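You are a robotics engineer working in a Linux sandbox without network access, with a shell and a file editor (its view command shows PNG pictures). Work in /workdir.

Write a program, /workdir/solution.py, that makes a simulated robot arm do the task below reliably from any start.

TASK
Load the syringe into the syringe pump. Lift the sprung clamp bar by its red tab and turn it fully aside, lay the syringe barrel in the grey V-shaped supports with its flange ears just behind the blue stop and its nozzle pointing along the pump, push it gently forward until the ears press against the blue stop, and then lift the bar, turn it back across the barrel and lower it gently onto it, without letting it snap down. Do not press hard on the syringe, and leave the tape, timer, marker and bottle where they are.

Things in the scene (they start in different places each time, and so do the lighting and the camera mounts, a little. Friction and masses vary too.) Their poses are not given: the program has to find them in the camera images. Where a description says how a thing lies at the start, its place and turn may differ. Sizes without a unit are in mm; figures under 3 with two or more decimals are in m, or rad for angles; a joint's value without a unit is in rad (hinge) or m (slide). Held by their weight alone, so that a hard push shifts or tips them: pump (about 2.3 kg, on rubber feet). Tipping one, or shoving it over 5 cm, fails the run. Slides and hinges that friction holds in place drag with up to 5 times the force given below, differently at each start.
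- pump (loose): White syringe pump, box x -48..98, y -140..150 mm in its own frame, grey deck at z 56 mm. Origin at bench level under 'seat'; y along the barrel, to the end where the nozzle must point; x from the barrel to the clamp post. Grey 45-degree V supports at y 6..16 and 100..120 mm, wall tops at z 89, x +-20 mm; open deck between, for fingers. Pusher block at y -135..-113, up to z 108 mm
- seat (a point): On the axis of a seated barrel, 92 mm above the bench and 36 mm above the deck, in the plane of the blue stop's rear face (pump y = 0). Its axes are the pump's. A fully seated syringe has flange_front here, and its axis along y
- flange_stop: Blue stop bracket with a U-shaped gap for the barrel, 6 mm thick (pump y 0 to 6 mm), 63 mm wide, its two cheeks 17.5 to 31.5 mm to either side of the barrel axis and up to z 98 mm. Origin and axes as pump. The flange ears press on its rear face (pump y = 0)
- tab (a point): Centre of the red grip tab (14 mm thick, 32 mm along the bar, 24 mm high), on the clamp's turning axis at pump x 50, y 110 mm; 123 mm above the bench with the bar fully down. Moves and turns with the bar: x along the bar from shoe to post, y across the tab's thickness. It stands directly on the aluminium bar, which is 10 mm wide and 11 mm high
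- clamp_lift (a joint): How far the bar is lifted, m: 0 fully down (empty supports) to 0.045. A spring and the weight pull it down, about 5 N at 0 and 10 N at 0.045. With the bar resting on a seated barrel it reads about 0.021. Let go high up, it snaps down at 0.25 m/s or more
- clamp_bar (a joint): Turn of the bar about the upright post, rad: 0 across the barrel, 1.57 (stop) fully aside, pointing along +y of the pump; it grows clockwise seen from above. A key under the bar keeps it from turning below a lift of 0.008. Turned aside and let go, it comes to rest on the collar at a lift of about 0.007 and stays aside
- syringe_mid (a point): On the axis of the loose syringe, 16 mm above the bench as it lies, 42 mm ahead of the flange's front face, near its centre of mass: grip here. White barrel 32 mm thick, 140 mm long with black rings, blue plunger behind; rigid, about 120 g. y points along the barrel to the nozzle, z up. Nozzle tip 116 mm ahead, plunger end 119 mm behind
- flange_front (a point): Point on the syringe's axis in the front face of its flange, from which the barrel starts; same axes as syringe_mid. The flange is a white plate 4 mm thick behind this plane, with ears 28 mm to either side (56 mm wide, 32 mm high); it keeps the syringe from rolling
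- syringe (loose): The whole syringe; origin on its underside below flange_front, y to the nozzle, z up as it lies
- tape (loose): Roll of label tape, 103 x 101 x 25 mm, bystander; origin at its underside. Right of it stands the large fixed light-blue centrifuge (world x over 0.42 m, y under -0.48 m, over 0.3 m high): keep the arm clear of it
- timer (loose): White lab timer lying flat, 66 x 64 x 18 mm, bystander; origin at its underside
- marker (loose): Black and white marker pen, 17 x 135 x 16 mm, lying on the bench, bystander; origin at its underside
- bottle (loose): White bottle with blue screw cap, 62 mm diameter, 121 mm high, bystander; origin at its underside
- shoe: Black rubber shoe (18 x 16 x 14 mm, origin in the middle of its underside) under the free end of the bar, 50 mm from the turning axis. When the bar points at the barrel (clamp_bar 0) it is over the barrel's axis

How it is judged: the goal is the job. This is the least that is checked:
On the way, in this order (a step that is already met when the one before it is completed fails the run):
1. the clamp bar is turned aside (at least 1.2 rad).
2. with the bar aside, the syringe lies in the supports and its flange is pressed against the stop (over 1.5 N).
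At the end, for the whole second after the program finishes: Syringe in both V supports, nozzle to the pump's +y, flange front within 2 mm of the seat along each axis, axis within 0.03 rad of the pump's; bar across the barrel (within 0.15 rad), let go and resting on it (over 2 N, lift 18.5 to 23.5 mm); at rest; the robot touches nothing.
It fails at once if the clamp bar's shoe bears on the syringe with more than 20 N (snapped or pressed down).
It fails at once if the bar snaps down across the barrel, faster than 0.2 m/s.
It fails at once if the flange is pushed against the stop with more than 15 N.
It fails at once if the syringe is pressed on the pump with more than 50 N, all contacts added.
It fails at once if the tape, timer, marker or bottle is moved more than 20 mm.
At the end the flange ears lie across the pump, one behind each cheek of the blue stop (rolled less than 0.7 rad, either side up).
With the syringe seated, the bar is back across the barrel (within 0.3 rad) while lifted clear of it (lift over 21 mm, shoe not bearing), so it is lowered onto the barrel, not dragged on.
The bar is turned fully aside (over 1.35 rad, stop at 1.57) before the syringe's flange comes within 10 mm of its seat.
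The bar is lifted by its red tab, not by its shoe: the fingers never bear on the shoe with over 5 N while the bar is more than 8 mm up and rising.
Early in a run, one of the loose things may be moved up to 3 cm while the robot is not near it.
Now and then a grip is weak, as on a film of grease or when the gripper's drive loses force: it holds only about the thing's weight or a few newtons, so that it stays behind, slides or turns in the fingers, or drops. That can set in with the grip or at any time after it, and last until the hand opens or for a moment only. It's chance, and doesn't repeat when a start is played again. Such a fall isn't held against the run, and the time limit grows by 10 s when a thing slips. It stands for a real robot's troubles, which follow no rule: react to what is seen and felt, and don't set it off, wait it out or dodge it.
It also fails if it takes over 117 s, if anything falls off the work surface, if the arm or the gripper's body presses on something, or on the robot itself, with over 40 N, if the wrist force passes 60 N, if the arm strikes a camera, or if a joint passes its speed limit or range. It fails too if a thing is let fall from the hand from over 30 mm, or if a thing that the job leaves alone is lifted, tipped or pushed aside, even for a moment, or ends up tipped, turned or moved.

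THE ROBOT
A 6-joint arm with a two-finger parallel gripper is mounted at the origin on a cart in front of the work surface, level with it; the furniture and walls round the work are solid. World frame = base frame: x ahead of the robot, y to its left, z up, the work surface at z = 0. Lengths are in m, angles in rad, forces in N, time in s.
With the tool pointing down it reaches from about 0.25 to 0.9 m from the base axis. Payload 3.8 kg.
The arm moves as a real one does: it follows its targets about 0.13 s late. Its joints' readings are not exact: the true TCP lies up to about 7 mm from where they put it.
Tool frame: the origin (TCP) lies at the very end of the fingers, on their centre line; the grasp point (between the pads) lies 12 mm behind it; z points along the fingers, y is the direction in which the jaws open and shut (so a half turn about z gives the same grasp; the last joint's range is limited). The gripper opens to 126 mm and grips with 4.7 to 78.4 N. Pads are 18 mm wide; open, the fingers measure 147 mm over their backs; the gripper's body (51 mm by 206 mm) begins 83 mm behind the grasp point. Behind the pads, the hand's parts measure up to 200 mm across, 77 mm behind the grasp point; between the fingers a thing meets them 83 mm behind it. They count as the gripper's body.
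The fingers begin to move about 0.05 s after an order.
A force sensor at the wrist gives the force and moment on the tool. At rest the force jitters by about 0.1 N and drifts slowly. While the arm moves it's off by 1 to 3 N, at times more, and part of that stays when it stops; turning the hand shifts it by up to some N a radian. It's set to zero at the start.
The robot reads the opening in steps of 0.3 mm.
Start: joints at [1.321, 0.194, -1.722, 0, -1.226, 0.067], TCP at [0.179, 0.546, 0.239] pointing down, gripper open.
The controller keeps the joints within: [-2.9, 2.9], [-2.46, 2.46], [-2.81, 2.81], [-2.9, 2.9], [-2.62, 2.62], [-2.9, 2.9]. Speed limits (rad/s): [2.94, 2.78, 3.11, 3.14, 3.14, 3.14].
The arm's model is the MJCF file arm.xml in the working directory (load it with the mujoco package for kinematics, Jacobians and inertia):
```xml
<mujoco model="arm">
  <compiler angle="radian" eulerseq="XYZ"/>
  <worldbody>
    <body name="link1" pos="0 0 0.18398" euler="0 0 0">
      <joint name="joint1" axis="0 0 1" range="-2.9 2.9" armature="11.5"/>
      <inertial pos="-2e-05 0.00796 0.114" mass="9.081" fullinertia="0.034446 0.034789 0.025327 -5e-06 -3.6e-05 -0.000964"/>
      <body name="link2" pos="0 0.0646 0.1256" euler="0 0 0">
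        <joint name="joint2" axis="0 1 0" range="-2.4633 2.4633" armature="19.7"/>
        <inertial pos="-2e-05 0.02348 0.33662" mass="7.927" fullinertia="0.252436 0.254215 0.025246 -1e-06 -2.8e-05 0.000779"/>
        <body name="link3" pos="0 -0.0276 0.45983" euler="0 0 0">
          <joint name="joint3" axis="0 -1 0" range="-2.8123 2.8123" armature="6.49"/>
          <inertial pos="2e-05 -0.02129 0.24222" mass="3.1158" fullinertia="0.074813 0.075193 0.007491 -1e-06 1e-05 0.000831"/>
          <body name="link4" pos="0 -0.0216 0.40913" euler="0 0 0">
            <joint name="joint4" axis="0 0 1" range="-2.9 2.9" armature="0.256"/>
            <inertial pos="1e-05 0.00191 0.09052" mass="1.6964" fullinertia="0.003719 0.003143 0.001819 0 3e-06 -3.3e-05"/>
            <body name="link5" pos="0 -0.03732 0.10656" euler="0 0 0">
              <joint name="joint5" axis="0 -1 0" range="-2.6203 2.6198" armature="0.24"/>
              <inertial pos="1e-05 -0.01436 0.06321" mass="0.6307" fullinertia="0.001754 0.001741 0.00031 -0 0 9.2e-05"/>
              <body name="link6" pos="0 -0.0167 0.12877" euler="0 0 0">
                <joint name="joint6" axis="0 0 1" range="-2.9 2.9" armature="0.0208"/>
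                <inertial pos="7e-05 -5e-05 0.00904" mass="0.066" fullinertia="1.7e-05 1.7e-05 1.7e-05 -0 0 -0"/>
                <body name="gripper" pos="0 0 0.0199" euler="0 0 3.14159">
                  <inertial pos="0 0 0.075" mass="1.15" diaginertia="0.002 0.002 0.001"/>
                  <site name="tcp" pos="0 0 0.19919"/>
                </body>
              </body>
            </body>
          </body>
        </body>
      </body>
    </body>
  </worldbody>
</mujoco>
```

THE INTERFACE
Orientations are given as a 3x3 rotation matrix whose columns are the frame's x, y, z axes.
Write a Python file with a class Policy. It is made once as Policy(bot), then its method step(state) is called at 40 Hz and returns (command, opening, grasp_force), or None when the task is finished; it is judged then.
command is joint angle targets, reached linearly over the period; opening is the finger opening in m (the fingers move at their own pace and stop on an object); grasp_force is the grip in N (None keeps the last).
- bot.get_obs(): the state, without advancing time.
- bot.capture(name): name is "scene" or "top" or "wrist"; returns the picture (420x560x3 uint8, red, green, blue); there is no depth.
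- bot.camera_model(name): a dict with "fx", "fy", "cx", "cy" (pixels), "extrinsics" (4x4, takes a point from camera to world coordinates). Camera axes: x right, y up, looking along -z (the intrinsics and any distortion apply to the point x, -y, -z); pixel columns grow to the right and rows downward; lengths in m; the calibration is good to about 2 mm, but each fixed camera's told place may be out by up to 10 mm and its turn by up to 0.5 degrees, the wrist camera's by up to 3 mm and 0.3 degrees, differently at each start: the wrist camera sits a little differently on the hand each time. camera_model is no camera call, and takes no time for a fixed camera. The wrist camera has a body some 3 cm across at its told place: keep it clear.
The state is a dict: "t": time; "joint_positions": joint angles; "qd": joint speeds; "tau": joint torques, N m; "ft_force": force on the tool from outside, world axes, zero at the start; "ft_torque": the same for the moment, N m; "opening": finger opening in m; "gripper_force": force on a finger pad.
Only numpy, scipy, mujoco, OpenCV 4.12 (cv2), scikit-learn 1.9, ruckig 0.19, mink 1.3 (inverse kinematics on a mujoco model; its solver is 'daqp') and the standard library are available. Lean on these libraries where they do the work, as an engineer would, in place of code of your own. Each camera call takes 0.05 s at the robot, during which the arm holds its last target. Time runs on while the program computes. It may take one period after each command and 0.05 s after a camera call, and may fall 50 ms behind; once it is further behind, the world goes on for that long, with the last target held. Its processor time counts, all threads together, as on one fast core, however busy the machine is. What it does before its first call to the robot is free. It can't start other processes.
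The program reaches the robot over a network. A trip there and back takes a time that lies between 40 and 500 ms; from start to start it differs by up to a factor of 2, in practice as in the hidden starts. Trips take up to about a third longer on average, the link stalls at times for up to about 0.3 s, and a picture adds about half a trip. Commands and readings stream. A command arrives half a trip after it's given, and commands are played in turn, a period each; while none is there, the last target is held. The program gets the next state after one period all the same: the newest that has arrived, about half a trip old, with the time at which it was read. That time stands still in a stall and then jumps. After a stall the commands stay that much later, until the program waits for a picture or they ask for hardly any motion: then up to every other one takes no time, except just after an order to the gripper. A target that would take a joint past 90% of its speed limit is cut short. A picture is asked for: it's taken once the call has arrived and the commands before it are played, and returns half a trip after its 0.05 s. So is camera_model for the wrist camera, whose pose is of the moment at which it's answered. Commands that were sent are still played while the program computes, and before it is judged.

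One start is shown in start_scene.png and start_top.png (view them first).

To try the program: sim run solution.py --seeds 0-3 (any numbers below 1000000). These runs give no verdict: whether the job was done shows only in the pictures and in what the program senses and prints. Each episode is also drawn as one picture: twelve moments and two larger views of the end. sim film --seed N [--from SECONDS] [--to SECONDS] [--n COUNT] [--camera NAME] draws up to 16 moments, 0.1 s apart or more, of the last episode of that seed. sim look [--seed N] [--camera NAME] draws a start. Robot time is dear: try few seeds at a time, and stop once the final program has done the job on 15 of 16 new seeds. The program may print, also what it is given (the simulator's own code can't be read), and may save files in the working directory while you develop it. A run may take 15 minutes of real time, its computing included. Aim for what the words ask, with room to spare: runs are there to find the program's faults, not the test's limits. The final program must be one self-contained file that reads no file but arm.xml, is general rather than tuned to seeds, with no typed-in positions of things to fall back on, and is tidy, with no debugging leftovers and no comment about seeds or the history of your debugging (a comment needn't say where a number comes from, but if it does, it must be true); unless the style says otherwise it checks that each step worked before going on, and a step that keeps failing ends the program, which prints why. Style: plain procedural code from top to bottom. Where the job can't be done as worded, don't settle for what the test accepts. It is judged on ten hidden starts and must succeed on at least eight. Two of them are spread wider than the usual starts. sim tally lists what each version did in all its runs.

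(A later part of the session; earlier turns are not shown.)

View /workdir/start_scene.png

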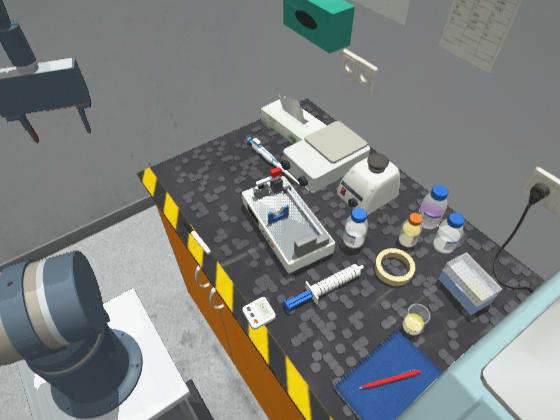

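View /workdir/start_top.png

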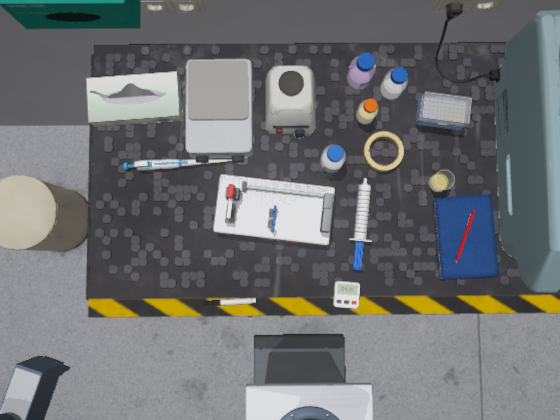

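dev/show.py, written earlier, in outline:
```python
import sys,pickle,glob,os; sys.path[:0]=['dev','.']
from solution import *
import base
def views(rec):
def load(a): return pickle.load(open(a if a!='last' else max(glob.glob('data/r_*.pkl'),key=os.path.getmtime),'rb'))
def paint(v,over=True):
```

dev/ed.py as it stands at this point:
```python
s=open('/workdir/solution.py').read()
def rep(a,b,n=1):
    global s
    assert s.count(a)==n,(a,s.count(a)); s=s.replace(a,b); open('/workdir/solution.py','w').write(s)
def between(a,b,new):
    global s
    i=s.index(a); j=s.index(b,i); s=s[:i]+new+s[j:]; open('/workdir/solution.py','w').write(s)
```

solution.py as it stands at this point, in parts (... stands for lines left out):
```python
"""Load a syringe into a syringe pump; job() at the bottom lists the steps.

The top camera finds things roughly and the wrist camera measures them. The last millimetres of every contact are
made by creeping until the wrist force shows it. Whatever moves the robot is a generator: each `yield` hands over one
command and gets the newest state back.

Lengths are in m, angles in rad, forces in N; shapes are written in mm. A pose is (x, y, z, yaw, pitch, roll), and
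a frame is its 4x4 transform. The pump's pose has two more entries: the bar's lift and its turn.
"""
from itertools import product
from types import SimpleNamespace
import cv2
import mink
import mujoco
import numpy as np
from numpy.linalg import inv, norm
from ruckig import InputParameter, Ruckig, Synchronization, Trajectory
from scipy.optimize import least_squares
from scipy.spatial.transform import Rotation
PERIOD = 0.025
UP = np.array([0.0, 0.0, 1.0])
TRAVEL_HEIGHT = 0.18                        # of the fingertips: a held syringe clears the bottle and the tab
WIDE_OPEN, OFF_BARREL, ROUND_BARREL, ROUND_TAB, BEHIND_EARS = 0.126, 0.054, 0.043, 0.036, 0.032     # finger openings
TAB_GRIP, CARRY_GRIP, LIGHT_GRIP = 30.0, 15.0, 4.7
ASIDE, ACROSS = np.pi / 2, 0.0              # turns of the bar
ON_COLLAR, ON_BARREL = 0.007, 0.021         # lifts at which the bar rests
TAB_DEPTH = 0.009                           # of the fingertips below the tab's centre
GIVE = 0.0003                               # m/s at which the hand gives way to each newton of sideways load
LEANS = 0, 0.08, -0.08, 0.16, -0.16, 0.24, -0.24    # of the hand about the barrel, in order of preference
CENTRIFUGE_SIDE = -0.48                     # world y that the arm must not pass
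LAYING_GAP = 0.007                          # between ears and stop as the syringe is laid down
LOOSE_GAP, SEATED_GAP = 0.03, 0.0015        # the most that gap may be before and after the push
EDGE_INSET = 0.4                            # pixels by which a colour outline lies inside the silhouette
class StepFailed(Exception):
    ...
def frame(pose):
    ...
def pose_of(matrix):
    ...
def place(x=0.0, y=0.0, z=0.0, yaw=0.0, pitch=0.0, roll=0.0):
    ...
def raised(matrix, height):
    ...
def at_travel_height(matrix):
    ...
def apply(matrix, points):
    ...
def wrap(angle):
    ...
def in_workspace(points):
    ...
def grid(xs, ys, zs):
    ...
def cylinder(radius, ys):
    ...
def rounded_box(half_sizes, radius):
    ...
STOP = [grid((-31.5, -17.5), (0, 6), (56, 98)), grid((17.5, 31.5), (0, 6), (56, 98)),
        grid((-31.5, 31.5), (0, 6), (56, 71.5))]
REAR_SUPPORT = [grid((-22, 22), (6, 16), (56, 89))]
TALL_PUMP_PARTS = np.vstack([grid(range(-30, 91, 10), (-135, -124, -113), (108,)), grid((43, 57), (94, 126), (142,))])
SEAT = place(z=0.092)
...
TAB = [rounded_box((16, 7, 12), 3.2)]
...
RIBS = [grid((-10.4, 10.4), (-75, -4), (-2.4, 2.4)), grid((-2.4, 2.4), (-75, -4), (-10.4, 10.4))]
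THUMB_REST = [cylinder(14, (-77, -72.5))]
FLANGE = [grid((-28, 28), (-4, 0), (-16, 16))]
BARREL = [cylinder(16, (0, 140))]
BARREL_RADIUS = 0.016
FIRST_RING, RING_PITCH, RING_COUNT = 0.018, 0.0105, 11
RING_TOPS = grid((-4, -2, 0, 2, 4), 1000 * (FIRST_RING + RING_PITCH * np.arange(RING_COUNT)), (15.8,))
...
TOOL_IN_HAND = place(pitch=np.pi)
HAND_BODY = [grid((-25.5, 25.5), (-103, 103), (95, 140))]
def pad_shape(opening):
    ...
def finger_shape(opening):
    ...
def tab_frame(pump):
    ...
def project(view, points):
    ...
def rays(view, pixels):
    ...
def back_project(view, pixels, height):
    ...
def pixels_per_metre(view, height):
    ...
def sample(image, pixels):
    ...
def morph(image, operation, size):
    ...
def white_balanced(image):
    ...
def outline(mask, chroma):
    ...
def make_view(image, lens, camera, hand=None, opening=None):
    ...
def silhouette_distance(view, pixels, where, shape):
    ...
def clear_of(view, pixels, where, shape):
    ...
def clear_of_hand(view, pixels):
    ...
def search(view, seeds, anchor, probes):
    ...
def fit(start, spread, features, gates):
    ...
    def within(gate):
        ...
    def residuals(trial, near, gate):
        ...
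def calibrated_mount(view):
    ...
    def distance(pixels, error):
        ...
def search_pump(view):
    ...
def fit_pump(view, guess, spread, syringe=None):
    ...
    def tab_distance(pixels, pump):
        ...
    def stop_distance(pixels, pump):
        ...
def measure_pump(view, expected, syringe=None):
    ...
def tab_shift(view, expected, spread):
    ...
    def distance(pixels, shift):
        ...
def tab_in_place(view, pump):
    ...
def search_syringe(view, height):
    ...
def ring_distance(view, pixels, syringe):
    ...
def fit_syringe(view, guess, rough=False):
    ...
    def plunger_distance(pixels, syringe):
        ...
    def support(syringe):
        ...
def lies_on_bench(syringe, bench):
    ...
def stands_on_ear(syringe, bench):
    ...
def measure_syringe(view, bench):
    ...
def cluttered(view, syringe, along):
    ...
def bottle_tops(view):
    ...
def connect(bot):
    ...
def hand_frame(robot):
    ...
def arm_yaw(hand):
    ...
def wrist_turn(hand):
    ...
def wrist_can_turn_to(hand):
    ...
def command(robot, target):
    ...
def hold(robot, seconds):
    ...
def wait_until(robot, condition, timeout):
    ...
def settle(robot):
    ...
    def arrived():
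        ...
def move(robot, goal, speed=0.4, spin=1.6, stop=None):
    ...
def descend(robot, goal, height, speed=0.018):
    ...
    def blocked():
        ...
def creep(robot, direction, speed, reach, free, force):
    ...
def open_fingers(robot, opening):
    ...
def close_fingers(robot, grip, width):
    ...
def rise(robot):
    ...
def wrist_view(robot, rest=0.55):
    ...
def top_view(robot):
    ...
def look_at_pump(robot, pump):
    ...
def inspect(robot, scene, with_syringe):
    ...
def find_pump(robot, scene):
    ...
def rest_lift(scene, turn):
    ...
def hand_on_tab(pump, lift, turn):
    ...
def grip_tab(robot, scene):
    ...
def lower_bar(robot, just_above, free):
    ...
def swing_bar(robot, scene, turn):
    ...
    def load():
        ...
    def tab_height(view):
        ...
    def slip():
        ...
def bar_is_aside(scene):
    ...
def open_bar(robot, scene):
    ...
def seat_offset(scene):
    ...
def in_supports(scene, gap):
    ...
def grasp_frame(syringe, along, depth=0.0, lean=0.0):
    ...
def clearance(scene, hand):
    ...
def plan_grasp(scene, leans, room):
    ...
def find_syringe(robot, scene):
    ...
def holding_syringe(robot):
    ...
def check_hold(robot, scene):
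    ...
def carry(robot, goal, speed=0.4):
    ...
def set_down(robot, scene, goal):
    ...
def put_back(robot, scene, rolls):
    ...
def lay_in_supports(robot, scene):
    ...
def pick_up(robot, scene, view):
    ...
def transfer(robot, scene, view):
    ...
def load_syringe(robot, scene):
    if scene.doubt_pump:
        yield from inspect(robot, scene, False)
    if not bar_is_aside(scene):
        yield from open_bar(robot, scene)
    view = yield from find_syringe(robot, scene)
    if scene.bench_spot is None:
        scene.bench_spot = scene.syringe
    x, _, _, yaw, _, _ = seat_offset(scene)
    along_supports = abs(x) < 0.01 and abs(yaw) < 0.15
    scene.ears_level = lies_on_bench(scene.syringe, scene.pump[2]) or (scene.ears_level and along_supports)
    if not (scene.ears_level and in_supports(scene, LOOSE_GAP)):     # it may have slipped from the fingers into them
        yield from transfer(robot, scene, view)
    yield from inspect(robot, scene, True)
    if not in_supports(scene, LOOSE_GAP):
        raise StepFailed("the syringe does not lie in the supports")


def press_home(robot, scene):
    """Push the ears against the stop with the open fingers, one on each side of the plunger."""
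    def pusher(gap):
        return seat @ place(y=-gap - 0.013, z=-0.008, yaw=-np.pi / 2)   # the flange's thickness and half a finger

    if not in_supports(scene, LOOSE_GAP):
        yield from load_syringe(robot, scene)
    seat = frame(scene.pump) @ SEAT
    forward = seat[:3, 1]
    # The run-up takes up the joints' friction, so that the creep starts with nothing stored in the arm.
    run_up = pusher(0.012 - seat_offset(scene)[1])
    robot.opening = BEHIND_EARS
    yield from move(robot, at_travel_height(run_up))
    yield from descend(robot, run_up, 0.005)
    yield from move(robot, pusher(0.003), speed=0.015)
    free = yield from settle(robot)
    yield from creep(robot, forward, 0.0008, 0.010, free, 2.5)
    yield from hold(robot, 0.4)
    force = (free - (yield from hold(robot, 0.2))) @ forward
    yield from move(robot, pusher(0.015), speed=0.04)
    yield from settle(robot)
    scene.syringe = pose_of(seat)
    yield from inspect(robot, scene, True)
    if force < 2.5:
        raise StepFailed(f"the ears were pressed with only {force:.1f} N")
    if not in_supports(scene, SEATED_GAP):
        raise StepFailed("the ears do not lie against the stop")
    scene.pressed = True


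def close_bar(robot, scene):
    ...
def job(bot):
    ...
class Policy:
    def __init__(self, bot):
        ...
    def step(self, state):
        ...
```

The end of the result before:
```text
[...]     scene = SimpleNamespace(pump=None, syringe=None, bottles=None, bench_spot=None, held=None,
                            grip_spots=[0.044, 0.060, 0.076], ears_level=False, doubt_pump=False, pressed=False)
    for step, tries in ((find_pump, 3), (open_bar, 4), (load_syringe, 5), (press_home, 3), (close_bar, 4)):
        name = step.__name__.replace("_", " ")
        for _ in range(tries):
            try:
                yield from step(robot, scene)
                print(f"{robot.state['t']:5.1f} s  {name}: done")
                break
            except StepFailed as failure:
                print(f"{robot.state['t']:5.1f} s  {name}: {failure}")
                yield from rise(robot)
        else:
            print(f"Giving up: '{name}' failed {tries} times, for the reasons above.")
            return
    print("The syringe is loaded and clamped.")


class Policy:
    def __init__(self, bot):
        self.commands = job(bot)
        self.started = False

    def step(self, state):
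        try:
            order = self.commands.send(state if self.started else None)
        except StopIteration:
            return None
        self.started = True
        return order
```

```bash
cd /workdir && python - <<'E'
import sys,glob; sys.path.insert(0,'dev')
from show import *
import solution as S
f0=S.fit; cnt=[]
def spy(a,b,c,g):
    r=f0(a,b,c,g); cnt.append(r[1][0]); return r
S.fit=spy
for f in sorted(glob.glob('data/r_22[123]*.pkl')):
    rec=load(f); cnt.clear(); rec2=dict(rec,pics=rec['pics'][:2]); views(rec2)
    out=[]; seg=[]
    for n,c,s in rec['log']:
        if any(x.startswith('descend') for x in n): seg.append(s['ft_force'][2])
        elif seg: out.append('%.1f'%(max(seg[30:])-np.mean(seg[:4]))); seg=[]
    print(f[-11:-4],'pads',cnt[0],'descend rise',' '.join(out))
E
```

```text
2216148 pads 320 descend rise 1.3 1.6 2.2 0.8
2218043 pads 312 descend rise 1.1 1.8 1.3 1.3 0.7
2218966 pads 308 descend rise 1.6 0.9 1.6 2.2 1.7 0.5
2219610 pads 298 descend rise 1.1 0.8 0.3 1.2
2225477 pads 324 descend rise 1.3 1.3 1.4 1.1
2225527 pads 281 descend rise 1.2 2.0 0.2 0.7
2225535 pads 326 descend rise 1.4 2.2 0.9 1.1
2227101 pads 324 descend rise 1.3 0.9 1.2 0.7
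2227171 pads 312 descend rise 0.8 1.3 1.8 0.9
2227227 pads 326 descend rise 0.6 1.6 0.7 1.8
2227482 pads 324 descend rise 0.7 1.8 1.1 0.1 1.9 0.3
2229128 pads 306 descend rise 0.3 2.3 1.7 1.5 1.2
2230238 pads 321 descend rise 0.7 1.9 1.7 1.1 2.2 1.5
2231073 pads 311 descend rise 0.5 0.6 1.9 1.7 1.2
2233222 pads 321 descend rise 0.7 2.0
2233610 pads 317 descend rise 1.0 0.8
2234103 pads 313 descend rise 0.6 0.9 0.9 1.8 1.2
2236170 pads 319 descend rise 0.7 1.1 1.2 1.7 0.5 1.2
2239092 pads 319 descend rise 0.7 0.2 0.5 2.0 1.0
2239964 pads 311 descend rise 0.3 2.4 1.4 0.3 1.2 1.0
```

```bash
cd /workdir && python - <<'E'
import sys; sys.path.insert(0,'dev')
from ed import *
between("The top camera finds","Lengths are in m",'''The top camera finds things roughly and the wrist camera measures them. Laying the syringe, pressing it home and
lowering the bar each end in a creep, until the wrist force shows the contact. Whatever moves the robot is a
generator: each `yield` hands over one command and gets the newest state back.

''')
rep("# The run-up takes up the joints' friction, so that the creep starts with nothing stored in the arm.","# The run-up takes up the joints' friction in the direction of the push before the creep begins.")
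rep("""scene.ears_level and in_supports(scene, LOOSE_GAP)):     # it may have slipped from the fingers into them""","""scene.ears_level and in_supports(scene, LOOSE_GAP)):     # it may have slid from the fingers into them""")
E
awk 'length>120{print FILENAME": "FNR}' solution.py; sim run solution.py --seeds 100-105
```

```text
seed 100: ran (73.24 s, 1.01 s of it while the program computed)
  peaks (forces smoothed over 0.04 s; joint_speed as a share of its limit): {'wrist_N': 11.55, 'joint_speed': 0.36}
  printed:
      3.2 s  find pump: done
     20.4 s  open bar: done
     42.5 s  load syringe: done
     54.7 s  press home: done
     71.7 s  close bar: done
    The syringe is loaded and clamped.
seed 101: ran (70.38 s, 1.07 s of it while the program computed)
  peaks (forces smoothed over 0.04 s; joint_speed as a share of its limit): {'wrist_N': 12.06, 'joint_speed': 0.7}
  printed:
      2.7 s  find pump: done
     18.2 s  open bar: done
     41.4 s  load syringe: done
     53.0 s  press home: done
     68.9 s  close bar: done
    The syringe is loaded and clamped.
seed 102: ran (69.85 s, 1.04 s of it while the program computed)
  peaks (forces smoothed over 0.04 s; joint_speed as a share of its limit): {'wrist_N': 13.13, 'joint_speed': 0.66}
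  printed:
      2.7 s  find pump: done
     18.1 s  open bar: done
     40.3 s  load syringe: done
     52.5 s  press home: done
     68.4 s  close bar: done
    The syringe is loaded and clamped.
seed 103: ran (70.23 s, 1.23 s of it while the program computed)
  peaks (forces smoothed over 0.04 s; joint_speed as a share of its limit): {'wrist_N': 11.35, 'joint_speed': 0.66}
  printed:
      2.7 s  find pump: done
      6.4 s  open bar: the tab is no longer where it was seen
     21.4 s  open bar: done
     41.7 s  load syringe: done
     53.2 s  press home: done
     68.8 s  close bar: done
    The syringe is loaded and clamped.
seed 104: ran (81.73 s, 1.48 s of it while the program computed)
  peaks (forces smoothed over 0.04 s; joint_speed as a share of its limit): {'wrist_N': 13.36, 'joint_speed': 0.65}
  printed:
      2.8 s  find pump: done
      6.5 s  open bar: the tab is no longer where it was seen
     21.2 s  open bar: done
     30.9 s  load syringe: the syringe slipped out of the fingers
     52.0 s  load syringe: done
     64.0 s  press home: done
     80.2 s  close bar: done
    The syringe is loaded and clamped.
seed 105: ran (72.39 s, 1.11 s of it while the program computed)
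  peaks (forces smoothed over 0.04 s; joint_speed as a share of its limit): {'wrist_N': 11.76, 'joint_speed': 0.34}
  printed:
      2.9 s  find pump: done
     18.7 s  open bar: done
     41.3 s  load syringe: done
     54.3 s  press home: done
     70.9 s  close bar: done
    The syringe is loaded and clamped.
seed 100 drawn, picture: /workdir/pics/film_32_100.png
seed 101 drawn, picture: /workdir/pics/film_32_101.png
seed 102 drawn, picture: /workdir/pics/film_32_102.png
seed 103 drawn, picture: /workdir/pics/film_32_103.png
seed 104 drawn, picture: /workdir/pics/film_32_104.png
seed 105 drawn, picture: /workdir/pics/film_32_105.png
6 run
```

```bash
cd /workdir && cat > dev/ends.py <<'E'
import sys,cv2,numpy as np
T=[]
for f in sys.argv[1:]:
    im=cv2.imread(f); t=im[675:1125,0:1200].copy(); t=np.hstack([t[50:330,30:530],cv2.resize(t[:,600:],(373,280),interpolation=cv2.INTER_AREA)]); cv2.putText(t,f[-7:-4],(5,25),0,.8,(0,255,255),2); T.append(t)
if len(T)%2: T.append(T[0]*0)
cv2.imwrite('m.png',np.vstack([np.hstack(T[i:i+2]) for i in range(0,len(T),2)]))
E
python dev/ends.py pics/film_32_10[0-5].png
```

View /workdir/m.png

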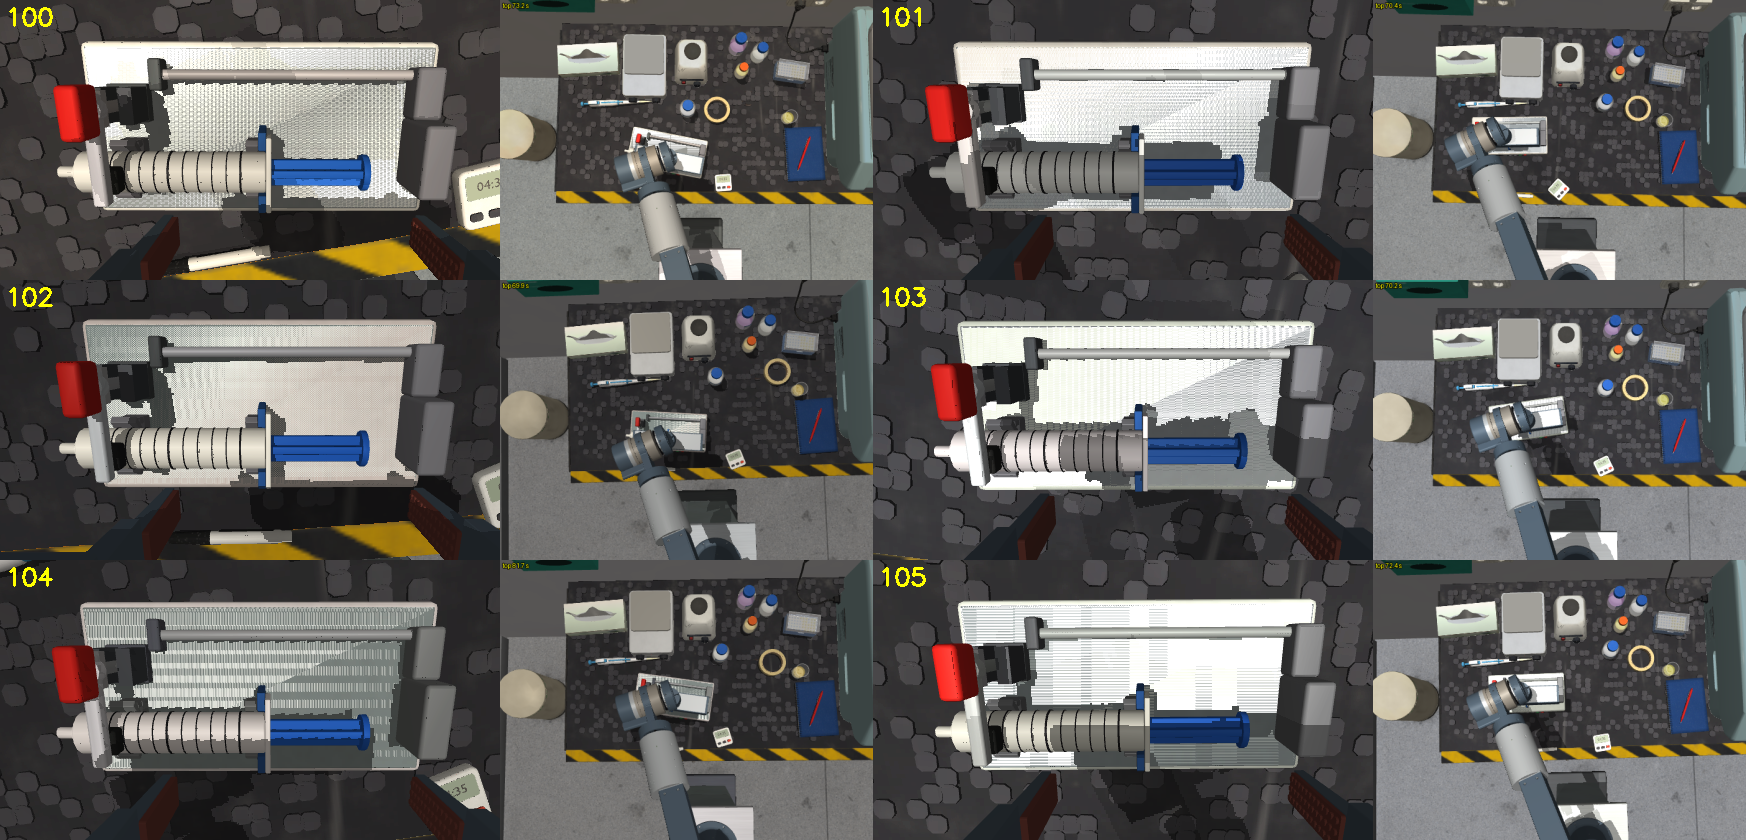

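```bash
cd /workdir && sim run solution.py --seeds 106-110 | grep -v ": done"
```

```text
seed 106: ran (75.09 s, 1.39 s of it while the program computed)
  peaks (forces smoothed over 0.04 s; joint_speed as a share of its limit): {'wrist_N': 11.08, 'joint_speed': 0.52}
  printed:
      6.8 s  open bar: the tab is no longer where it was seen
    The syringe is loaded and clamped.
seed 107: ran (72.83 s, 1.16 s of it while the program computed)
  peaks (forces smoothed over 0.04 s; joint_speed as a share of its limit): {'wrist_N': 12.42, 'joint_speed': 0.64}
  printed:
    The syringe is loaded and clamped.
seed 108: ran (69.84 s, 1.12 s of it while the program computed)
  peaks (forces smoothed over 0.04 s; joint_speed as a share of its limit): {'wrist_N': 11.66, 'joint_speed': 0.34}
  printed:
    The syringe is loaded and clamped.
seed 109: ran (72.11 s, 1.32 s of it while the program computed)
  peaks (forces smoothed over 0.04 s; joint_speed as a share of its limit): {'wrist_N': 11.85, 'joint_speed': 0.35}
  printed:
      6.3 s  open bar: the tab is no longer where it was seen
    The syringe is loaded and clamped.
seed 110: ran (41.53 s, 1.64 s of it while the program computed)
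  peaks (forces smoothed over 0.04 s; joint_speed as a share of its limit): {'wrist_N': 43.72, 'joint_speed': 0.49}
  printed:
      6.2 s  open bar: the tab is no longer where it was seen
     27.5 s  open bar: the pump's tab and stop cannot be made out
     33.7 s  open bar: the pump's tab and stop cannot be made out
     39.6 s  open bar: the pump's tab and stop cannot be made out
    Giving up: 'open bar' failed 4 times, for the reasons above.
seed 106 drawn, picture: /workdir/pics/film_37_106.png
seed 107 drawn, picture: /workdir/pics/film_37_107.png
seed 108 drawn, picture: /workdir/pics/film_37_108.png
seed 109 drawn, picture: /workdir/pics/film_37_109.png
seed 110 drawn, picture: /workdir/pics/film_37_110.png
5 run
```

```bash
cd /workdir && sim film --seed 110 --from 3 --to 30 --n 16 --camera wrist
```

View /workdir/pics/film_37_110.png

```text
picture: /workdir/pics/part_3_110.png
```

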